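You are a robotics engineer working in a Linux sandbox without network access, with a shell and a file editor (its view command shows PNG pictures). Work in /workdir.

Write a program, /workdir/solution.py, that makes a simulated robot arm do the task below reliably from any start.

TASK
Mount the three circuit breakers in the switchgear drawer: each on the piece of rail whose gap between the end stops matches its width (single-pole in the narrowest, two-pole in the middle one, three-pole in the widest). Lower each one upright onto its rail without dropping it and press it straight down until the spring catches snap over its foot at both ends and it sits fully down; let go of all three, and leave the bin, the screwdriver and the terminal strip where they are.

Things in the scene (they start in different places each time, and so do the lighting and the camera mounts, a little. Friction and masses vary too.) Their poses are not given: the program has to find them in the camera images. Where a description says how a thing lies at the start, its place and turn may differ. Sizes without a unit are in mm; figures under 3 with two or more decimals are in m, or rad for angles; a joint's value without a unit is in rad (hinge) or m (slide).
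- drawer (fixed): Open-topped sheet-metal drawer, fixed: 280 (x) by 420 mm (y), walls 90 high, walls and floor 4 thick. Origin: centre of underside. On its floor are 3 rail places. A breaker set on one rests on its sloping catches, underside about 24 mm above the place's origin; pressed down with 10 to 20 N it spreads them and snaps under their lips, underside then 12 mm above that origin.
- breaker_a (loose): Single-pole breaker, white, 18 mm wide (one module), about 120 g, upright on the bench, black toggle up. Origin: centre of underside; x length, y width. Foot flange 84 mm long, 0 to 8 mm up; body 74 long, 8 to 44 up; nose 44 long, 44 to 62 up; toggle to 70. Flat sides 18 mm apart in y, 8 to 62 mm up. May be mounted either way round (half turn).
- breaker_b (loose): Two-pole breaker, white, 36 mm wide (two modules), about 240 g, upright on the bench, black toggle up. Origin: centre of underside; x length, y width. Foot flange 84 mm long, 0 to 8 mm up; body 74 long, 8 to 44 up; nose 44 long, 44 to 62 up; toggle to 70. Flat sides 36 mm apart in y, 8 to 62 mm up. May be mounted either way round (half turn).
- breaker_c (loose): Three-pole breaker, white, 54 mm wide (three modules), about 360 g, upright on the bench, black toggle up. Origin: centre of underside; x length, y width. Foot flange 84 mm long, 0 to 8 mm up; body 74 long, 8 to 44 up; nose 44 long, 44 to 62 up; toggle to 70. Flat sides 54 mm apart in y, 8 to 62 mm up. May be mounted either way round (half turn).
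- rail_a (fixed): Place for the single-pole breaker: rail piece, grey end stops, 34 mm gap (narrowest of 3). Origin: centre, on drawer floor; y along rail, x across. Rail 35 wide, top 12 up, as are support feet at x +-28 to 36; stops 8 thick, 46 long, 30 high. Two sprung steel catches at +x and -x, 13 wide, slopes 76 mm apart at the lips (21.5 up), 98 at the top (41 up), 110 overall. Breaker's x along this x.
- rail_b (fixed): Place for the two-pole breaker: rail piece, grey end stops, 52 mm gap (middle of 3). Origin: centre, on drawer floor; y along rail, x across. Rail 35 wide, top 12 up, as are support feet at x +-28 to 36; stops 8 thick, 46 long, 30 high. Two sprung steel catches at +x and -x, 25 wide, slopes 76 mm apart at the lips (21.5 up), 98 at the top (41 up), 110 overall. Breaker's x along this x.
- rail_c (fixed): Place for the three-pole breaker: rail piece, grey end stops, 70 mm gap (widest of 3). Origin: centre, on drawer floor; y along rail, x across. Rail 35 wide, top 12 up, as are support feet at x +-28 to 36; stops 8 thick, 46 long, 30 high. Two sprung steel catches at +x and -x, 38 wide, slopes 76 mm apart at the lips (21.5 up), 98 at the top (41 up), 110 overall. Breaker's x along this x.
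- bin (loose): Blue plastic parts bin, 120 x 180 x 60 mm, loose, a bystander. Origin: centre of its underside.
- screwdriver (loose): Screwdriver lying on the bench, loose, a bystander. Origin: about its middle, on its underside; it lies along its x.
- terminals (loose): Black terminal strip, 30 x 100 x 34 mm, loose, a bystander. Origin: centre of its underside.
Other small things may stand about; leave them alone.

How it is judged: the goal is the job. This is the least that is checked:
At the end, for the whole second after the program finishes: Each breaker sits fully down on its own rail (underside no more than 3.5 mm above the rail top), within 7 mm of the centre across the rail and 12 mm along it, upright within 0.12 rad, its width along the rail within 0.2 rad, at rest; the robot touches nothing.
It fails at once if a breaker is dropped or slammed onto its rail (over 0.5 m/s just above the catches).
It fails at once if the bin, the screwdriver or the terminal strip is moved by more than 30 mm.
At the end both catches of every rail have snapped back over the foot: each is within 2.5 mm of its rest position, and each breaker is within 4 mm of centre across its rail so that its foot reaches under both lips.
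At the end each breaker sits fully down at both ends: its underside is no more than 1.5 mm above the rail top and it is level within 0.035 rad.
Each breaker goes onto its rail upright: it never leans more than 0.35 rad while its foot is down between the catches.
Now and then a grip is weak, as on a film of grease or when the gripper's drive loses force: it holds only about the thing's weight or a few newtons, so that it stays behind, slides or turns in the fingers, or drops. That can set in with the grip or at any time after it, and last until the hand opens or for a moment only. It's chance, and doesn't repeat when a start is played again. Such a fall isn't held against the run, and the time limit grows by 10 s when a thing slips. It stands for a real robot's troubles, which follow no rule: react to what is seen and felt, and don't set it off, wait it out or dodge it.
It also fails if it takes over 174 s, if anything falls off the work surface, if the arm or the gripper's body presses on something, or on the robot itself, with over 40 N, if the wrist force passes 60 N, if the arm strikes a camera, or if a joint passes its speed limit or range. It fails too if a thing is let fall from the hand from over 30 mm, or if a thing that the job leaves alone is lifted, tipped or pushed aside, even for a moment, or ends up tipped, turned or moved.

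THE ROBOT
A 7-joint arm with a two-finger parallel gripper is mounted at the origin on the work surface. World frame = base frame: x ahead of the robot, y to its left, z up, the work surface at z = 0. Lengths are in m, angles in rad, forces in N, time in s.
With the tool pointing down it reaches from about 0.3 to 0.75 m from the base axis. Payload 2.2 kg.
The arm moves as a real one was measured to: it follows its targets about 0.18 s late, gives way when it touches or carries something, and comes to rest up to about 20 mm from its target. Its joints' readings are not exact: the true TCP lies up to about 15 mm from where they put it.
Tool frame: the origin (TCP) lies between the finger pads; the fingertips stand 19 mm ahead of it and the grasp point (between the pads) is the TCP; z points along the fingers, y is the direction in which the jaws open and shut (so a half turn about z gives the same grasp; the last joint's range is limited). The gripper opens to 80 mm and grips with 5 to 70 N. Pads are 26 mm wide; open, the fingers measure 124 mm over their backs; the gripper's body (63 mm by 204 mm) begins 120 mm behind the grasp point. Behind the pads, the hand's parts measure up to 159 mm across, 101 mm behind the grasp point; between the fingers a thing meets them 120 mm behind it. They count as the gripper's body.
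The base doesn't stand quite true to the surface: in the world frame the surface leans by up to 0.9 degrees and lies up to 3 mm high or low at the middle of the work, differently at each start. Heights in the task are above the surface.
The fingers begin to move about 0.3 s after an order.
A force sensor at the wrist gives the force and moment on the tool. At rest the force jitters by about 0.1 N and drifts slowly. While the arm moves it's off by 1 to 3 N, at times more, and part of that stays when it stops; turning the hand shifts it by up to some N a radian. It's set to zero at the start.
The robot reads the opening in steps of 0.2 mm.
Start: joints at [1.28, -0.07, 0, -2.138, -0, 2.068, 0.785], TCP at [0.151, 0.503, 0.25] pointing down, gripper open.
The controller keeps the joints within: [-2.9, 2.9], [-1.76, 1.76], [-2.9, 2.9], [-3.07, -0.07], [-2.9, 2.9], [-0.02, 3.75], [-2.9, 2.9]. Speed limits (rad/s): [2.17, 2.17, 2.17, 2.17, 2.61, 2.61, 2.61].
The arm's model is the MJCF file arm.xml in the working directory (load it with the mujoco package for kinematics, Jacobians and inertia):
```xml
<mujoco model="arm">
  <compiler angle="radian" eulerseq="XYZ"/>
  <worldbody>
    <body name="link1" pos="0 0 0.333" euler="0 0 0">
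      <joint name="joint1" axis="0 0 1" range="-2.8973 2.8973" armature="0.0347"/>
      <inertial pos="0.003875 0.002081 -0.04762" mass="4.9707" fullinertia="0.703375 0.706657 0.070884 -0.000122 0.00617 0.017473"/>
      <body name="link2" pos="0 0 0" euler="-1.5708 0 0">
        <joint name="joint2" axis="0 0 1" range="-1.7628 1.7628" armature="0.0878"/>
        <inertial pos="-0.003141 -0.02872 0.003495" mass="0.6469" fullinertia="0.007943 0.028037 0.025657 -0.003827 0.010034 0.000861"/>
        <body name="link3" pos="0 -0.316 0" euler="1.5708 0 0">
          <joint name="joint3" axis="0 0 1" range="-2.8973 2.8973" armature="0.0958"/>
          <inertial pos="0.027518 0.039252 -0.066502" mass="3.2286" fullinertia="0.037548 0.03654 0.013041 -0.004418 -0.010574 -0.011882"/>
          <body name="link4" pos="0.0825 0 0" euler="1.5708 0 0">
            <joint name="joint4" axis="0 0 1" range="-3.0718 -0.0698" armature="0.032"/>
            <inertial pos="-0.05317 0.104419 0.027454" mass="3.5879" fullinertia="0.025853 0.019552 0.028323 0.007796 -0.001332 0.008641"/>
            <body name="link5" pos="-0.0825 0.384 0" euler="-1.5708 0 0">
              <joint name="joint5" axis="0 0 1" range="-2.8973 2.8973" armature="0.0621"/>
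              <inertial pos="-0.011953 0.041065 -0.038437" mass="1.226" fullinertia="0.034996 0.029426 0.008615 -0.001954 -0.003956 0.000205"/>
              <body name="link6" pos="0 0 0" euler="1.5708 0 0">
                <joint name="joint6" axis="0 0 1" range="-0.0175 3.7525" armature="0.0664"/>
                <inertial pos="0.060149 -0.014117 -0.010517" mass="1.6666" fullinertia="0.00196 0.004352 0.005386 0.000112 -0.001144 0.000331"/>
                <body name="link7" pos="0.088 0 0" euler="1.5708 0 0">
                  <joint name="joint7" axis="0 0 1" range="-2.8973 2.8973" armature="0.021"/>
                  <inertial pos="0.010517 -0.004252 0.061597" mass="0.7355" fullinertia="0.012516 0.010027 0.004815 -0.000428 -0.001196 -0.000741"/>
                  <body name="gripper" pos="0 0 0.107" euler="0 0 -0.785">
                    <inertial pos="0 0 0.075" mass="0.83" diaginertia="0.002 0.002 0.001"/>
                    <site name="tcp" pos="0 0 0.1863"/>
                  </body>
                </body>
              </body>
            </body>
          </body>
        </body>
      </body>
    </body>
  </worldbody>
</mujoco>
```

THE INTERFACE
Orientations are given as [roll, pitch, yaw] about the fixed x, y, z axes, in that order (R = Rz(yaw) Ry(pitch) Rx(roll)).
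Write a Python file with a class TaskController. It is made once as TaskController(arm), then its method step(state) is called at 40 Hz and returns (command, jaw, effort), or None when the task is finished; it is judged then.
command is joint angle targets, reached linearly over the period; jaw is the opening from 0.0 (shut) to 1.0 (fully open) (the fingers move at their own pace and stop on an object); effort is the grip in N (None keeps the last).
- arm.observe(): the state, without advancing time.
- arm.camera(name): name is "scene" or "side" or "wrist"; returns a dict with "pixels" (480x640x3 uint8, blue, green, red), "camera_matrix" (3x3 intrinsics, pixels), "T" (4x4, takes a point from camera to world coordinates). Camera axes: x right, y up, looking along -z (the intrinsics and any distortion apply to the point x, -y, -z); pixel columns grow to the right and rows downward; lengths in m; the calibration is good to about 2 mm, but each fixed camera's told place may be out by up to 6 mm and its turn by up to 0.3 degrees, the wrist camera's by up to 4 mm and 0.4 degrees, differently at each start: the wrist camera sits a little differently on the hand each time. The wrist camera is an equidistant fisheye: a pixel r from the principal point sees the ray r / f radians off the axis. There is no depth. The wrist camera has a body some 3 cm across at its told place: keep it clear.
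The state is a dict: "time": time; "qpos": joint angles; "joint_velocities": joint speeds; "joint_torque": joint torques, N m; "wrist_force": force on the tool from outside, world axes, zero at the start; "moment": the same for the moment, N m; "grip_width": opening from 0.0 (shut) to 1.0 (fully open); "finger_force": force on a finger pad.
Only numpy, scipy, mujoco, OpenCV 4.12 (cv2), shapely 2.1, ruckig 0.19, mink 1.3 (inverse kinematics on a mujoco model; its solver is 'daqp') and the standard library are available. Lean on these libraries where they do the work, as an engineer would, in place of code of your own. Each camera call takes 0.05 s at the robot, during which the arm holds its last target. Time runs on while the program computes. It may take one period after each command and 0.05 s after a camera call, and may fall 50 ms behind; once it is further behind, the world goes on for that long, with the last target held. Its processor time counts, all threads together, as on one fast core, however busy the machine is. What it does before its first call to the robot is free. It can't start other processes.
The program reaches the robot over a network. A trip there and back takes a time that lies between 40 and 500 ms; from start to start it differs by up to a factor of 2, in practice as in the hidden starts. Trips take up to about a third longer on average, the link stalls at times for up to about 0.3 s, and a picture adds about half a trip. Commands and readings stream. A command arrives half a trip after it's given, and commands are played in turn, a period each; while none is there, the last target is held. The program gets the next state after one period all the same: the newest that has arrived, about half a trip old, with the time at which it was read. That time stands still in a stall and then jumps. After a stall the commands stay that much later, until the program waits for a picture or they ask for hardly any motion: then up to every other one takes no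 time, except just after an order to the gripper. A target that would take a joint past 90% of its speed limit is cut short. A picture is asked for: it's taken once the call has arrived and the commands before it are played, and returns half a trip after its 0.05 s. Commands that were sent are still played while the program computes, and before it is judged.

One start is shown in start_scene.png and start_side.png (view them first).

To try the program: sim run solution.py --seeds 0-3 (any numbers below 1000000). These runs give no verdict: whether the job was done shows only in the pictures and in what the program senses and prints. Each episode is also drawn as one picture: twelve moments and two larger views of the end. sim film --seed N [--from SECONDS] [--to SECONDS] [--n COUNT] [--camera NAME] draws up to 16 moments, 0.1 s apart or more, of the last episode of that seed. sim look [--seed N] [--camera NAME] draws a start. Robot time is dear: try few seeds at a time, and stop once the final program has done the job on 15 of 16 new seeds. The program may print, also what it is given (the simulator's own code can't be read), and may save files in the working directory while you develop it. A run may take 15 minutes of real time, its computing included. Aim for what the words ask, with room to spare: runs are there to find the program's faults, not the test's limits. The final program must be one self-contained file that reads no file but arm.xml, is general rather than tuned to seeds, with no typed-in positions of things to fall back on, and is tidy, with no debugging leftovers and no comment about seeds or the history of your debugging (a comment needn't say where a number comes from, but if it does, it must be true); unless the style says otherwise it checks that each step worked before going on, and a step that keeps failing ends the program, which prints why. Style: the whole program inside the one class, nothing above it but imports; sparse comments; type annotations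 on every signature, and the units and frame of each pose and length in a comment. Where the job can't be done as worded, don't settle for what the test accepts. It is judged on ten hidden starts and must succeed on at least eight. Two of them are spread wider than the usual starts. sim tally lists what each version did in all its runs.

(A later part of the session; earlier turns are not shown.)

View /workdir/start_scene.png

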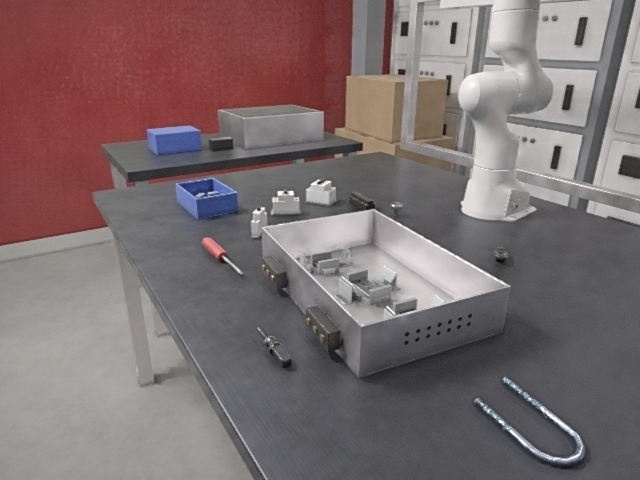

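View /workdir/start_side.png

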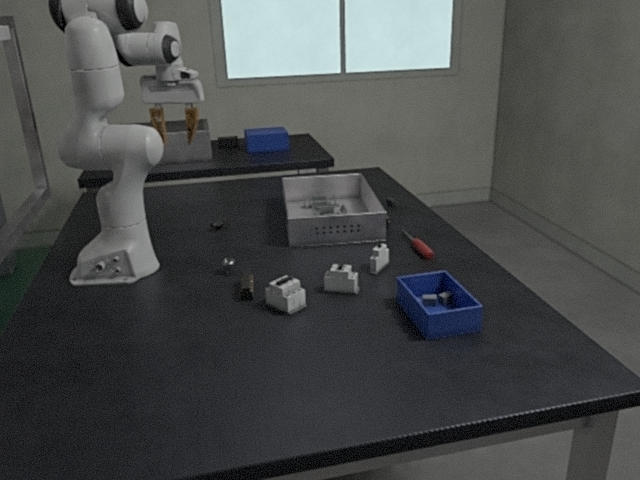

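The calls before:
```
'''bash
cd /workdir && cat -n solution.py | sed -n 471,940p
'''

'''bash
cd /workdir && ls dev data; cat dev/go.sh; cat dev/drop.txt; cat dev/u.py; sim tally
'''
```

```text
   471	        return self.spare @ self.pose(rpy=(0, 0, np.pi)) @ self.on_side(kind)
   472	
   473	    def lying_hold(self, kind: int, along: float, tilt: float) -> np.ndarray:
   474	        """Tool pose in a lying breaker's frame: jaws along x, fingertips at z = along (m) and just into
   475	        the bench, the hand leaning towards the toggle by tilt (rad)."""
   476	        tip = (0, 0.013 * np.sin(tilt) - self.WIDTHS[kind] / 2 - 0.005, along)
   477	        return (self.pose(tip, (0, -np.pi / 2, np.pi / 2)) @ self.pose(rpy=(0, -tilt, 0))
   478	                @ self.pose((0, 0, -self.FINGERTIP)))
   479	
   480	    def nose_hold(self, kind: int, breaker: np.ndarray) -> np.ndarray:
   481	        """Tool pose in the breaker's frame, pointing down with the jaws on the ends of its nose."""
   482	        if self.lying(breaker):
   483	            hold = self.lying_hold(kind, 0.06, 0.0)
   484	        else:
   485	            hold = self.pose((0, 0, 0.046 + self.FINGERTIP), (0, 0, np.pi / 2)) @ self.DOWN
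   486	        tool = breaker @ hold
   487	        last_joint = np.pi / 4 + np.arctan2(tool[1, 3], tool[0, 3]) - self.yaw(tool)
   488	        return hold if np.cos(last_joint) > np.cos(2.65) else hold @ self.pose(rpy=(0, 0, np.pi))
   489	
   490	    # ---- Fingers
   491	
   492	    def grip(self, width: float, room: float) -> Generator:
   493	        """Close the fingers on this width (m), anew if the grip is felt to be weak. Returns whether it holds."""
   494	        for _ in range(3):
   495	            self.opening = 0.0
   496	            yield from self.wait_for(lambda: self.gap() < width + 0.002)
   497	            yield from self.wait(0.4)
   498	            if not (self.holding(width) and self.grip_weak()):
   499	                return self.holding(width)
   500	            self.report("the grip is weak: gripping again")
   501	            yield from self.open_fingers(width, room)
   502	        return False
   503	
   504	    def open_fingers(self, width: float, room: float) -> Generator:
   505	        """Open the fingers to width + room (m)."""
   506	        self.opening = width + room
   507	        if not (yield from self.wait_for(lambda: self.gap() > width + 0.6 * room)):
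   508	            raise self.Failure("the fingers don't open")
   509	
   510	    def release(self, width: float, room: float) -> Generator:
   511	        """Open the fingers to width + room (m), unless they are shut on nothing, and draw them away."""
   512	        yield from self.set_lift(0.0, 0.1)
   513	        if self.gap() > 0.008:
   514	            yield from self.open_fingers(width, room)
   515	        tool = self.tool_pose(self.joints)
   516	        if tool[2, 2] > -0.9:
   517	            tool = tool @ self.pose((0, 0, -0.05))
   518	            yield from self.move(tool, 0.15)
   519	        if tool[2, 3] < self.at_height(tool, self.HOVER_HEIGHT)[2, 3]:
   520	            yield from self.move(self.at_height(tool, self.HOVER_HEIGHT), 0.2)
   521	
   522	    def holding(self, width: float) -> bool:
   523	        """Whether the fingers are closed on this width (m); the pads give by a few mm."""
   524	        return -0.008 < self.gap() - width < 0.003
   525	
   526	    def grip_weak(self) -> bool:
   527	        return max(self.finger_forces) < 0.5 * self.GRIP_FORCE
   528	
   529	    def gap(self) -> float:
   530	        """Measured opening of the fingers, in m."""
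   531	        return self.state["grip_width"] * self.FULL_OPENING
   532	
   533	    # ---- Motion
   534	
   535	    def tool_pose(self, joints: np.ndarray) -> np.ndarray:
   536	        self.data.qpos[:] = joints
   537	        mujoco.mj_kinematics(self.model, self.data)
   538	        pose = np.eye(4)
   539	        pose[:3, :3], pose[:3, 3] = self.data.site_xmat[0].reshape(3, 3), self.data.site_xpos[0]
   540	        return pose
   541	
   542	    def solve(self, tool: np.ndarray, joints: np.ndarray) -> np.ndarray:
   543	        """Joint angles (rad) for a tool pose close to that of the given ones."""
   544	        self.configuration.update(joints)
   545	        self.tool_task.set_target(mink.SE3.from_matrix(tool))
   546	        for _ in range(3):
   547	            change = mink.solve_ik(self.configuration, [self.tool_task, self.elbow_task], 1.0, "daqp",
   548	                                   damping=1e-6, limits=self.limits)
   549	            self.configuration.integrate_inplace(change, 1.0)
   550	        return self.configuration.q
   551	
   552	    def servo(self, joints: np.ndarray) -> SimpleNamespace:
   553	        """The servo's stiffness and damping, and the steady torque it must give, at these joint angles."""
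   554	        self.data.qpos[:] = joints
   555	        mujoco.mj_forward(self.model, self.data)
   556	        flange, tcp = np.zeros((6, 7)), np.zeros((3, 7))
   557	        mujoco.mj_jacBody(self.model, self.data, flange[:3], flange[3:], self.model.body("gripper").id)
   558	        mujoco.mj_jacSite(self.model, self.data, tcp, None, 0)
   559	        return SimpleNamespace(
   560	            stiffness=np.diag(self.JOINT_STIFFNESS) + flange.T * self.FLANGE_STIFFNESS @ flange,
   561	            damping=np.diag(self.JOINT_DAMPING) + flange.T * self.FLANGE_DAMPING @ flange,
   562	            torque=self.TORQUE_BIAS + self.GRAVITY_SHORTFALL * self.data.qfrc_bias + tcp[2] * self.lift)
   563	
   564	    def drive(self, joints: np.ndarray, speed: np.ndarray, acceleration: np.ndarray) -> None:
   565	        """Lead the target by as much as makes the servo overcome friction, damping, inertia and load."""
   566	        self.heading = np.clip(self.heading + np.clip(speed * self.PERIOD / 4e-4, -0.5, 0.5), -1, 1)
   567	        self.joints = joints
   568	        servo, inertial = self.servo(joints), np.zeros(7)
   569	        mujoco.mj_mulM(self.model, self.data, inertial, acceleration)
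   570	        torque = servo.torque + self.JOINT_FRICTION * self.heading + servo.damping @ speed + inertial
   571	        self.command = joints + np.linalg.solve(servo.stiffness, torque)
   572	
   573	    def wait(self, seconds: float) -> Generator:
   574	        for _ in range(round(seconds / self.PERIOD)):
   575	            self.drive(self.joints, np.zeros(7), np.zeros(7))
   576	            yield
   577	
   578	    def wait_for(self, condition: Callable[[], bool]) -> Generator:
   579	        """Returns whether the condition came true within 3 s."""
   580	        for _ in range(round(3 / self.PERIOD)):
   581	            if condition():
   582	                return True
   583	            yield from self.wait(self.PERIOD)
   584	        return False
   585	
   586	    def set_lift(self, force: float, seconds: float, joints: np.ndarray | None = None) -> Generator:
   587	        """Blend to a new upward force (N) and, if given, to new joint angles (rad)."""
   588	        count = round(seconds / self.PERIOD)
   589	        path = np.linspace(self.joints, self.joints if joints is None else joints, count + 1)
   590	        for self.lift, self.joints in zip(np.linspace(self.lift, force, count + 1)[1:], path[1:]):
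   591	            yield from self.wait(self.PERIOD)
   592	
   593	    def relax(self, seconds: float) -> Generator:
   594	        """Stop pushing: take the place where the arm has come to rest as its target."""
   595	        yield from self.set_lift(0.0, seconds, np.array(self.state["qpos"]))
   596	
   597	    def plan(self, goal: np.ndarray) -> tuple[CubicSpline, float]:
   598	        """Joint angles (rad) along a straight path to a tool pose, from 0 to 1, and its length (m)."""
   599	        start = self.tool_pose(self.joints)
   600	        shift = goal[:3, 3] - start[:3, 3]
   601	        swing = np.arctan2(goal[1, 3], goal[0, 3]) - np.arctan2(start[1, 3], start[0, 3])
   602	        # Turn the way that keeps the last joint in range.
   603	        turn = self.yaw(goal) - self.yaw(start)
   604	        turn += 2 * np.pi * np.round((self.joints[6] + swing - turn) / (2 * np.pi))
   605	        tilt = self.difference(goal, self.pose(rpy=(0, 0, turn)) @ start) * (0, 0, 0, 1, 1, 1)
   606	        # Turning one radian counts as travelling 0.28 m.
   607	        length = max(np.linalg.norm(shift), 0.28 * np.hypot(turn, np.linalg.norm(tilt)), 1e-4)
   608	        shares = np.linspace(0, 1, 3 + int(length / 0.03))
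   609	        path = [self.joints]
   610	        for share in shares[1:]:
   611	            tool = self.pose(rpy=(0, 0, share * turn)) @ self.displaced(start, share * tilt)
   612	            tool[:3, 3] = start[:3, 3] + share * shift
   613	            path.append(self.solve(tool, path[-1]))
   614	        if not self.close(self.tool_pose(path[-1]), goal, 0.005, 0.05):
   615	            raise self.Failure(f"the point {goal[:3, 3].round(2)} is out of reach")
   616	        return CubicSpline(shares, path), length
   617	
   618	    def move(self, goal: np.ndarray, speed: float = 0.35, abort: Callable[[], bool] = lambda: False) -> Generator:
   619	        """Take the tool in a straight line to a pose, at up to speed (m/s)."""
   620	        path, length = self.plan(goal)
   621	        steepest = max(abs(path(path.x, 1)).max(), 1e-4)
   622	        request, profile = ruckig.InputParameter(1), ruckig.Trajectory(1)
   623	        request.current_position, request.target_position = [0.0], [1.0]
   624	        request.max_velocity = [min(speed / length, self.JOINT_SPEED / steepest)]
   625	        request.max_acceleration, request.max_jerk = [0.8 / length], [3.0 / length]
   626	        ruckig.Ruckig(1).calculate(request, profile)
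   627	        for time in np.arange(self.PERIOD, profile.duration + self.PERIOD, self.PERIOD):
   628	            if abort():
   629	                return
   630	            (share,), (rate,), (gain,) = profile.at_time(min(time, profile.duration))
   631	            self.drive(path(share), path(share, 1) * rate, path(share, 1) * gain + path(share, 2) * rate ** 2)
   632	            yield
   633	
   634	    def look(self) -> Generator:
   635	        """Come to rest and take a picture; this also brings the state up to date with the commands."""
   636	        yield from self.wait(0.15)
   637	        picture = self.arm.camera("wrist")
   638	        self.state = self.arm.observe()
   639	        return self.make_view(picture, picture["T"] @ np.linalg.inv(self.mount), self.gap())
   640	
   641	    # ---- Geometry
   642	
   643	    @staticmethod
   644	    def pose(position: np.ndarray | tuple = (0, 0, 0), rpy: np.ndarray | tuple = (0, 0, 0)) -> np.ndarray:
   645	        matrix = np.eye(4)
   646	        matrix[:3, :3], matrix[:3, 3] = Rotation.from_euler("xyz", rpy).as_matrix(), position
   647	        return matrix
   648	
   649	    @staticmethod
   650	    def apply(pose: np.ndarray, points: np.ndarray) -> np.ndarray:
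   651	        return points @ pose[:3, :3].T + pose[:3, 3]
   652	
   653	    @staticmethod
   654	    def difference(pose: np.ndarray, reference: np.ndarray) -> np.ndarray:
   655	        """Shift (m) and rotation vector (rad) of a pose, in the reference's frame."""
   656	        relative = np.linalg.inv(reference) @ pose
   657	        return np.r_[relative[:3, 3], Rotation.from_matrix(relative[:3, :3]).as_rotvec()]
   658	
   659	    @staticmethod
   660	    def displaced(pose: np.ndarray, change: np.ndarray) -> np.ndarray:
   661	        """The inverse of difference: change is in m and rad, in the pose's own frame."""
   662	        relative = np.eye(4)
   663	        relative[:3, :3], relative[:3, 3] = Rotation.from_rotvec(change[3:]).as_matrix(), change[:3]
   664	        return pose @ relative
   665	
   666	    @staticmethod
   667	    def yaw(pose: np.ndarray) -> float:
   668	        return float(np.arctan2(pose[1, 0], pose[0, 0]))
   669	
   670	    def close(self, pose: np.ndarray, other: np.ndarray, distance: float, angle: float = np.inf) -> bool:
   671	        """Whether two poses are within a distance (m) and an angle (rad) of each other."""
   672	        off = self.difference(pose, other)
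   673	        return np.linalg.norm(off[:3]) < distance and np.linalg.norm(off[3:]) < angle
   674	
   675	    @staticmethod
   676	    def lying(breaker: np.ndarray) -> bool:
   677	        return breaker[2, 1] > 0.7
   678	
   679	    def level(self, pose: np.ndarray, turn: float) -> np.ndarray:
   680	        """A level pose on the world's z axis, with this pose's height and stance, and its yaw plus turn (rad)."""
   681	        return self.pose((0, 0, pose[2, 3]), (np.pi / 2 * self.lying(pose), 0, self.yaw(pose) + turn))
   682	
   683	    def leaning(self, pose: np.ndarray) -> np.ndarray:
   684	        """The same place, stance and yaw, square to the bench."""
   685	        leaning = self.drawer @ self.level(pose, -self.yaw(self.drawer))
   686	        leaning[:3, 3] = pose[:3, 3]
   687	        return leaning
   688	
   689	    def at_height(self, pose: np.ndarray, height: float) -> np.ndarray:
   690	        """The pose moved straight up or down to a height (m) above the bench."""
   691	        return self.pose(self.drawer[:3, 2] * (height - self.difference(pose, self.drawer)[2])) @ pose
   692	
   693	    def facing(self, pose: np.ndarray, direction: np.ndarray) -> np.ndarray:
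   694	        """The pose or its half turn about its own z, whichever has its x along a world direction."""
   695	        return pose if pose[:2, 0] @ direction[:2] > 0 else pose @ self.pose(rpy=(0, 0, np.pi))
   696	
   697	    def above(self, pose: np.ndarray, height: float) -> np.ndarray:
   698	        """Tool pose pointing down at a thing, with the TCP at a height (m) over its origin."""
   699	        return pose @ self.pose((0, 0, height)) @ self.DOWN
   700	
   701	    # ---- Edge models. Outlines and boxes are given in mm in the thing's frame; the models hold m.
   702	
   703	    @staticmethod
   704	    def outline(corners: list, bright: float = 0.0) -> list:
   705	        """Edges of a flat polygon; bright is +1 if its inside is the brighter side, -1 if the darker."""
   706	        corners = np.array(corners, float)
   707	        following = np.roll(corners, -1, axis=0)
   708	        normal = np.cross(corners, following).sum(axis=0)
   709	        inward = np.cross(normal, following - corners)
   710	        inward /= np.linalg.norm(inward, axis=1, keepdims=True)
   711	        return list(zip(corners, following, bright * inward))
   712	
   713	    def rectangle(self, x0: float, x1: float, y0: float, y1: float, z: float, bright: float = 0.0) -> list:
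   714	        return self.outline([(x0, y0, z), (x1, y0, z), (x1, y1, z), (x0, y1, z)], bright)
   715	
   716	    def prism(self, profile: list, y0: float, y1: float) -> list:
   717	        """Edges of an (x, z) profile drawn out along y."""
   718	        ends = [edge for y in (y0, y1) for edge in self.outline([(x, y, z) for x, z in profile])]
   719	        return ends + [(np.array([x, y0, z]), np.array([x, y1, z]), np.zeros(3)) for x, z in profile]
   720	
   721	    @staticmethod
   722	    def edge_model(edges: list, boxes: list, spacing: float) -> SimpleNamespace:
   723	        """Points along the edges, with the boxes (low corner, high corner) that can hide them."""
   724	        rows = []
   725	        for start, end, bright in edges:
   726	            length = np.linalg.norm(end - start)
   727	            count = max(1, round(length / spacing))
   728	            for share in (np.arange(count) + 0.5) / count:
   729	                rows.append(np.r_[(start + share * (end - start)) / 1000, (end - start) / length, bright])
   730	        rows = np.array(rows)
   731	        return SimpleNamespace(points=rows[:, :3], tangents=rows[:, 3:6], bright=rows[:, 6:],
   732	                               boxes=np.array(boxes, float).reshape(-1, 2, 3) / 1000)
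   733	
   734	    def breaker_model(self, kind: int) -> SimpleNamespace:
   735	        half = 500 * self.WIDTHS[kind]
   736	        toggle = half - 3.5 - 0.5 * kind
   737	        right = [(37, 8), (37, 44), (22, 44), (22, 62)]
   738	        edges = self.prism(right + [(-x, z) for x, z in reversed(right)], -half, half)
   739	        edges += self.prism([(-42, 0), (42, 0), (42, 8), (-42, 8)], 1 - half, half - 1)
   740	        edges += self.prism([(-4, 62), (4, 62), (4, 70), (-4, 70)], -toggle, toggle)
   741	        for y in np.arange(9 - half, half, 18):
   742	            edges += self.rectangle(-10, 10, y - 5.5, y + 5.5, 62, -1)
   743	            for x in (-29.5, 29.5):
   744	                turns = np.arange(8) * np.pi / 4
   745	                edges += self.outline([(x + 4.9 * np.cos(a), y + 4.9 * np.sin(a), 44) for a in turns], -1)
   746	        boxes = [[(-x, -y, z0), (x, y, z1)] for x, y, z0, z1 in
   747	                 ((42, half - 1, 0, 8), (37, half, 8, 44), (22, half, 8, 62), (4, toggle, 8, 70))]
   748	        return self.edge_model(edges, boxes, 3.0)
   749	
   750	    def rail_model(self, kind: int) -> SimpleNamespace:
   751	        gap, catch = 500 * self.WIDTHS[kind] + 8, 500 * self.CATCH_WIDTHS[kind]
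   752	        edges = self.rectangle(-17.5, 17.5, -gap - 4, gap + 4, 12)
   753	        boxes = [[(-17.5, -gap, 0), (17.5, gap, 12)]]
   754	        slots = (2, 4, 5)[kind]
   755	        for y in 18 * (np.arange(slots) - (slots - 1) / 2):
   756	            edges += self.rectangle(-2.6, 2.6, y - 5.5, y + 5.5, 12, -1)
   757	        for side in (-1, 1):
   758	            y0, y1 = sorted((side * gap, side * (gap + 8)))
   759	            edges += self.prism([(-23, 0), (23, 0), (23, 30), (-23, 30)], y0, y1)
   760	            boxes.append([(-23, y0, 0), (23, y1, 30)])
   761	            edges += self.rectangle(side * 28, side * 36, -catch, catch, 12)
   762	            edges += self.outline([(side * 38, -catch, 21.5), (side * 49, -catch, 41),
   763	                                   (side * 49, catch, 41), (side * 38, catch, 21.5)])
   764	        return self.edge_model(edges, boxes, 2.5)
   765	
   766	    def rim_model(self) -> SimpleNamespace:
   767	        edges = self.rectangle(-140, 140, -210, 210, 90, 1) + self.rectangle(-136, 136, -206, 206, 90, -1)
   768	        return self.edge_model(edges, [], 10.0)
   769	
   770	    # ---- Pictures
   771	
   772	    @staticmethod
   773	    def project(view: SimpleNamespace, points: np.ndarray) -> np.ndarray:
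   774	        """World points (m) to fisheye pixels (column, row)."""
   775	        rays = (points - view.camera[:3, 3]) @ view.camera[:3, :3] * (1, -1, -1)
   776	        radius = np.hypot(rays[..., 0], rays[..., 1]) + 1e-9
   777	        scale = view.intrinsics[0, 0] * np.arctan2(radius, rays[..., 2]) / radius
   778	        return rays[..., :2] * scale[..., None] + view.intrinsics[:2, 2]
   779	
   780	    @staticmethod
   781	    def sample(image: np.ndarray, pixels: np.ndarray) -> np.ndarray:
   782	        return cv2.remap(image, pixels.astype(np.float32), None, cv2.INTER_LINEAR)
   783	
   784	    def make_view(self, picture: dict, tool: np.ndarray, opening: float) -> SimpleNamespace:
   785	        """Grey picture, its gradient and the part of it clear of the hand; opening is in m."""
   786	        grey = cv2.cvtColor(picture["pixels"], cv2.COLOR_BGR2GRAY).astype(np.float32)
   787	        smooth = cv2.GaussianBlur(grey, (0, 0), 0.7)
   788	        gradient = np.dstack([cv2.Scharr(smooth, -1, 1, 0), cv2.Scharr(smooth, -1, 0, 1)]) / 32
   789	        view = SimpleNamespace(grey=smooth, gradient=gradient, tool=tool, camera=np.array(picture["T"]),
   790	                               intrinsics=np.array(picture["camera_matrix"]))
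   791	        clear = np.zeros(grey.shape, np.uint8)
   792	        clear[3:425, 3:-3] = 1
   793	        for side in (-1, 1):
   794	            finger = [(x, side * (opening / 2 + y), z) for z, reach, back in
   795	                      ((0.023, 0.011, 0.004), (-0.04, 0.016, 0.019), (-0.101, 0.020, 0.034), (-0.12, 0.016, 0.034))
   796	                      for x in (-reach, reach) for y in (-0.002, back)]
   797	            pixels = self.project(view, self.apply(tool, np.array(finger)))
   798	            cv2.fillConvexPoly(clear, cv2.convexHull(pixels.astype(np.int32)), 0)
   799	        view.clear = clear
   800	        return view
   801	
   802	    @staticmethod
   803	    def unhidden(points: np.ndarray, eyes: np.ndarray, boxes: np.ndarray) -> np.ndarray:
   804	        """Which points can be seen from the eye past the boxes; all in one frame, in m."""
   805	        rays = (eyes - points + 1e-9)[:, None]
   806	        low = (boxes[:, 0] + 2e-4 - points[:, None]) / rays
   807	        high = (boxes[:, 1] - 2e-4 - points[:, None]) / rays
   808	        enter, leave = np.minimum(low, high).max(axis=2), np.maximum(low, high).min(axis=2)
   809	        return ~((leave > enter) & (leave > 0)).any(axis=1)
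   810	
   811	    def edge_maps(self, view: SimpleNamespace, grid: np.ndarray, height: float) -> np.ndarray:
   812	        """Edge strength (0 to 16) for 16 directions on a world (x, y) grid at a height, in m."""
   813	        pixels = self.project(view, np.dstack([grid, np.full(grid.shape[:2], height)]))
   814	        pitch = np.linalg.norm(np.diff(pixels[len(grid) // 2], axis=0), axis=1).max()
   815	        flat = self.sample(cv2.GaussianBlur(view.grey, (0, 0), 0.3 * pitch), pixels)
   816	        clear = cv2.erode(self.sample(view.clear, pixels), None)
   817	        size, angle = cv2.cartToPolar(cv2.Scharr(flat, -1, 0, 1) / 32, cv2.Scharr(flat, -1, 1, 0) / 32)
   818	        strength = (16 * size ** 2 / (size ** 2 + 36)).astype(np.uint8) * clear
   819	        sector = angle * np.float32(8 / np.pi)
   820	        maps = [np.where(abs((sector - k + 8) % 16 - 8) < 0.9, strength, 0) for k in range(16)]
   821	        return np.array([np.where(clear, cv2.dilate(m, None), 4) for m in maps], np.uint8)
   822	
   823	    def search(self, view: SimpleNamespace, options: list, centre: np.ndarray, span: tuple,
   824	               cell: float, keep: int) -> list:
   825	        """Slide each (model, pose) option over centre +- span (world x, y in m), matching the edges that
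   826	        lie level and show from above. Returns, for each option, its best (score, pose) matches."""
   827	        templates = []
   828	        for model, pose in options:
   829	            above = model.points + pose[2, :3]
   830	            tangents = model.tangents @ pose[:3, :3].T
   831	            points = self.apply(pose, model.points)
   832	            outward = np.c_[points[:, :2] - pose[:2, 3], np.zeros(len(points))] @ pose[:3, :3]
   833	            chosen = (abs(tangents[:, 2]) < 0.1) & self.unhidden(
   834	                model.points - 0.02 * outward + 1e-3 * pose[2, :3], above, model.boxes)
   835	            points, tangents = points[chosen], tangents[chosen]
   836	            bright = model.bright[chosen] @ pose[:3, :3].T
   837	            signed = np.linalg.norm(bright[:, :2], axis=1) > 0.5
   838	            angle = np.where(signed, np.arctan2(bright[:, 1], bright[:, 0]), np.arctan2(tangents[:, 0], -tangents[:, 1]))
   839	            templates.append((np.round(points[:, :2] / cell).astype(int), np.round(points[:, 2], 3),
   840	                              np.round(angle * 8 / np.pi).astype(int) % 16, signed))
   841	        margin = max(abs(t[0]).max() for t in templates)
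   842	        nx, ny = (int(s / cell) for s in span)
   843	        axes = [centre[i] + cell * np.arange(-n - margin, n + margin + 1) for i, n in enumerate((nx, ny))]
   844	        grid = np.dstack(np.meshgrid(*axes, indexing="ij"))
   845	        maps, found = {}, []
   846	        for (model, pose), template in zip(options, templates):
   847	            total = np.zeros((2 * nx + 1, 2 * ny + 1), np.uint16)
   848	            for (i, j), height, sector, signed in zip(*template):
   849	                if height not in maps:
   850	                    one_way = self.edge_maps(view, grid, height)
   851	                    maps[height] = (np.maximum(one_way, np.roll(one_way, 8, axis=0)), one_way)
   852	                total += maps[height][int(signed)][sector, margin + i:margin + i + 2 * nx + 1, margin + j:margin + j + 2 * ny + 1]
   853	            scores = cv2.GaussianBlur(total.astype(np.float32), (3, 3), 0) / (16 * len(template[1]))
   854	            for _ in range(keep):
   855	                _, score, _, (j, i) = cv2.minMaxLoc(scores)
   856	                placed = pose.copy()
   857	                placed[:2, 3] += grid[margin + i, margin + j]
   858	                found.append((score, placed))
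   859	                cv2.circle(scores, (j, i), int(0.04 / cell), 0, -1)
   860	        return sorted(found, key=lambda match: -match[0])
   861	
   862	    def match_edges(self, view: SimpleNamespace, model: SimpleNamespace, pose: np.ndarray,
   863	                    reach: float) -> SimpleNamespace:
   864	        """For each model point in sight, the offset (pixels) of the picture's edge along the normal."""
   865	        eye = self.apply(np.linalg.inv(pose), view.camera[:3, 3])
   866	        pixels = self.project(view, self.apply(pose, model.points))
   867	        seen = self.unhidden(model.points, eye, model.boxes) & (self.sample(view.clear, pixels[None])[0] > 0)
   868	        points, pixels = model.points[seen], pixels[seen]
   869	        if len(points) < 20:
   870	            return None
   871	        moved = lambda shift: (self.project(view, self.apply(pose, points + 1e-4 * shift)) - pixels) / 1e-4
   872	        axes = np.stack([moved(axis) for axis in np.eye(3)], axis=2)
   873	        along = np.einsum("nij,nj->ni", axes, model.tangents[seen])
   874	        along /= np.linalg.norm(along, axis=1, keepdims=True) + 1e-9
   875	        normals = along[:, ::-1] * (1, -1)
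   876	        slopes = np.einsum("ni,nij->nj", normals, axes)
   877	        sign = np.sign(np.einsum("nj,nj->n", slopes, model.bright[seen]))[:, None]
   878	        offsets = np.arange(-reach - 0.5, reach + 0.75, 0.5)
   879	        line = pixels[:, None] + offsets[:, None] * normals[:, None]
   880	        gradient = sum(self.sample(view.gradient, line + k * along[:, None]) for k in (-1, 0, 1)) / 3
   881	        across = np.einsum("nki,ni->nk", gradient, normals)
   882	        across = np.where(sign == 0, abs(across), across * sign)
   883	        skew = abs(np.einsum("nki,ni->nk", gradient, along))
   884	        left, middle, right = across[:, :-2], across[:, 1:-1], across[:, 2:]
   885	        peak = (middle >= left) & (middle > right) & (middle > 1.5 * skew[:, 1:-1])
   886	        strength = peak * middle ** 2 / (middle ** 2 + 12)
   887	        best = np.arange(len(points)), np.argmax(strength * np.exp(-(offsets[1:-1] / reach) ** 2), axis=1)
   888	        between = 0.25 * (left - right)[best] / np.minimum((left - 2 * middle + right)[best], -1e-6)
   889	        return SimpleNamespace(offsets=offsets[1:-1][best[1]] + np.clip(between, -0.25, 0.25), weights=strength[best],
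   890	                               jacobian=np.c_[slopes, np.cross(points, slopes)], pixels=pixels, normals=normals)
   891	
   892	    def fit(self, view: SimpleNamespace, model: SimpleNamespace, guess: np.ndarray, spread: tuple,
   893	            reaches: tuple = (5, 4, 3, 2, 2)) -> tuple[float, np.ndarray]:
   894	        """Refine a pose. spread is the guess's uncertainty along and about its axes, the upward one last
   895	        (m, rad); reaches are in pixels. Returns the share of the model's edges that are found, and the pose."""
   896	        pose, prior = guess, 1 / np.square(spread)
   897	        if self.lying(guess):
   898	            prior = prior[[0, 2, 1, 3, 5, 4]]
   899	        for reach in reaches:
   900	            edges = self.match_edges(view, model, pose, reach)
   901	            if edges is None:
   902	                return 0.0, guess
   903	            drift, step = self.difference(pose, guess), np.zeros(6)
   904	            for scale in (0.8 * reach, 0.5 * reach, 0.3 * reach, 0.3 * reach):
   905	                misses = edges.offsets - edges.jacobian @ step
   906	                weighted = edges.jacobian.T * edges.weights / (1 + (misses / scale) ** 2) ** 2
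   907	                step = np.linalg.solve(weighted @ edges.jacobian + np.diag(prior), weighted @ edges.offsets - prior * drift)
   908	            pose = self.displaced(pose, step)
   909	        return float(np.mean(edges.weights * np.exp(-misses ** 2))), pose
   910	
   911	    @staticmethod
   912	    def best(fits: list[tuple[float, np.ndarray]]) -> tuple[float, np.ndarray]:
   913	        return max(fits, key=lambda fit: fit[0])
   914	
   915	    def locate(self, view: SimpleNamespace, model: SimpleNamespace, guess: np.ndarray,
   916	               span: float) -> tuple[float, np.ndarray]:
   917	        """Find a thing that stands within span (m) of the guess. Returns the match and the pose."""
   918	        options = [(model, self.level(guess, turn)) for turn in (-0.08, 0, 0.08)]
   919	        _, found = self.search(view, options, guess[:2, 3], (span, span), 0.001, 1)[0]
   920	        return self.fit(view, model, self.leaning(found), self.RESTING)
```

```text
data:
id.pkl
r10.pkl
r11.pkl
r12.pkl
r13.pkl
r14.pkl
r15.pkl
r16.pkl
r17.pkl
r18.pkl
r19.pkl
r20.pkl
r21.pkl
r22.pkl
r23.pkl
r24.pkl
r25.pkl
r26.pkl
r27.pkl
r28.pkl
r4.pkl
r5.pkl
r6.pkl
r7.pkl
r8.pkl
r9.pkl
sv0.pkl
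sv1.pkl
sv2.pkl

dev:
an.py
bench.py
bench2.py
d1.txt
drop.txt
go.sh
id.py
id2.py
idrun.py
logged.py
looks
rect.py
survey.py
t2.py
tmp.py
tune.py
tv.py
u.py
vis.py
wrap.txt
cd /workdir; cat solution.py dev/wrap.txt $2 > dev/logged.py; sim run dev/logged.py --seeds $1

_B2 = TaskController
class TaskController(_B2):
    _left=None; _done=()
    def mount_breaker(s,kind,g,fallen):
        if kind in SKIP: 
            s._skipped=g; s.rails=list(s.rails); s.rails[kind]=g
            return True
        return (yield from super().mount_breaker(kind,g,fallen))
    def check_hold(s,kind,held):
        r=yield from super().check_hold(kind,held)
        if kind not in s._done and r is not None and not s.grip_weak():
            s._done+=(kind,); rng=np.random.default_rng(int(abs(s.drawer[0,3])*1e6)+kind)
            s._left=int(rng.uniform(*WHEN)*40); s._k=kind; s.report(f'drop {kind} in {s._left/40}')
        return r
    def step(s,st):
        if s._left is not None:
            s._left-=1
            if s._left==0: s.opening=s.WIDTHS[s._k]+0.002
            if s._left==-14: s.opening=0; s._left=None
        return super().step(st)
import sys,pickle,time; sys.path.insert(0,'.')
from solution import *
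np.set_printoptions(precision=4,suppress=True,linewidth=190)
c=TaskController(None)
MOD=dict(zip(['A','B','C','ra','rb','rc','D'],c.breaker_models+c.rail_models+[c.drawer_model]))
def load(n):
    d=pickle.load(open(f'data/r{n}.pkl','rb')); c.drawer=d['drawer']; c.rails=d['rails']; return d
def view(d,i):
    v=d['views'][i]; w=c.make_view(v['picture'],v['tool'],v['opening']); w.px=v['picture']['pixels']; return w
def show(T): return np.r_[T[:3,3]*1000,np.degrees(Rotation.from_matrix(T[:3,:3]).as_euler('xyz'))].round(1)
def draw(w,items,s=3,crop=None):
    im=w.px.copy();im[w.clear==0]=im[w.clear==0]*0.7
    im=cv2.resize(im,None,fx=s,fy=s,interpolation=cv2.INTER_CUBIC)
    for m,T in items:
        e=c.match_edges(w,m,T,2)
        if e is None: continue
        for p,o,g in zip(e.pixels,e.offsets,e.weights):
            cv2.circle(im,tuple(np.round((p+.5)*s-.5).astype(int)),1,(0,255,0) if g>.3 and abs(o)<1 else (0,0,255),-1)
    if crop: im=im[int(crop[2]*s):int(crop[3]*s),int(crop[0]*s):int(crop[1]*s)]
    return im
def grid(ims,n):
    ims=list(ims)
    while len(ims)%n: ims.append(ims[0]*0)
    cv2.imwrite('m.png',np.vstack([np.hstack(ims[i:i+n]) for i in range(0,len(ims),n)]))
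def best(d,i):
    f=[f for f in d['fits'] if f[0]==i and f[1] in MOD]
    return [(MOD[x[1]],x[4]) for x in sorted(f,key=lambda x:-x[3])[:1]]
def trace(d,a,b,k=2):
    for st,q,u,o,l in d['log'][::k]:
        if a<=st['time']<=b:
            T=c.tool_pose(st['qpos']);print(f"{st['time']:.2f}",show(T),'ref',show(c.tool_pose(q))[:3],st['wrist_force'].round(1),st['moment'].round(2),f"{l:.1f} {st['grip_width']*80:.1f} {st['finger_force']:.1f}")
version 1, dev/survey.py: 2 runs, on seeds 1-2; peak wrist force 1 N, highest fall 0 mm, largest shift of a thing to be left alone 0 mm
version 2, dev/tmp.py: 1 runs, on seeds 3; peak wrist force 1 N, highest fall 0 mm, largest shift of a thing to be left alone 0 mm
version 3, dev/logged.py: 1 runs, on seeds 1; peak wrist force 19 N, highest fall 0 mm, largest shift of a thing to be left alone 0 mm
version 4, dev/logged.py: 6 runs, on seeds 2-7; peak wrist force 27 N, highest fall 0 mm, largest shift of a thing to be left alone 0 mm
version 5, dev/logged.py: 3 runs, on seeds 8-10; peak wrist force 6 N, highest fall 105 mm, largest shift of a thing to be left alone 2 mm
version 6, dev/logged.py: 2 runs, on seeds 8-9; peak wrist force 25 N, highest fall 94 mm, largest shift of a thing to be left alone 35 mm
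version 7, dev/logged.py: 2 runs, on seeds 8-9; peak wrist force 24 N, highest fall 106 mm, largest shift of a thing to be left alone 0 mm
version 8, dev/logged.py: 2 runs, on seeds 8-9; peak wrist force 27 N, highest fall 101 mm, largest shift of a thing to be left alone 0 mm
version 9, dev/logged.py: 8 runs, on seeds 20-27; peak wrist force 27 N, highest fall 0 mm, largest shift of a thing to be left alone 0 mm
The program as it stands hasn't run.
```

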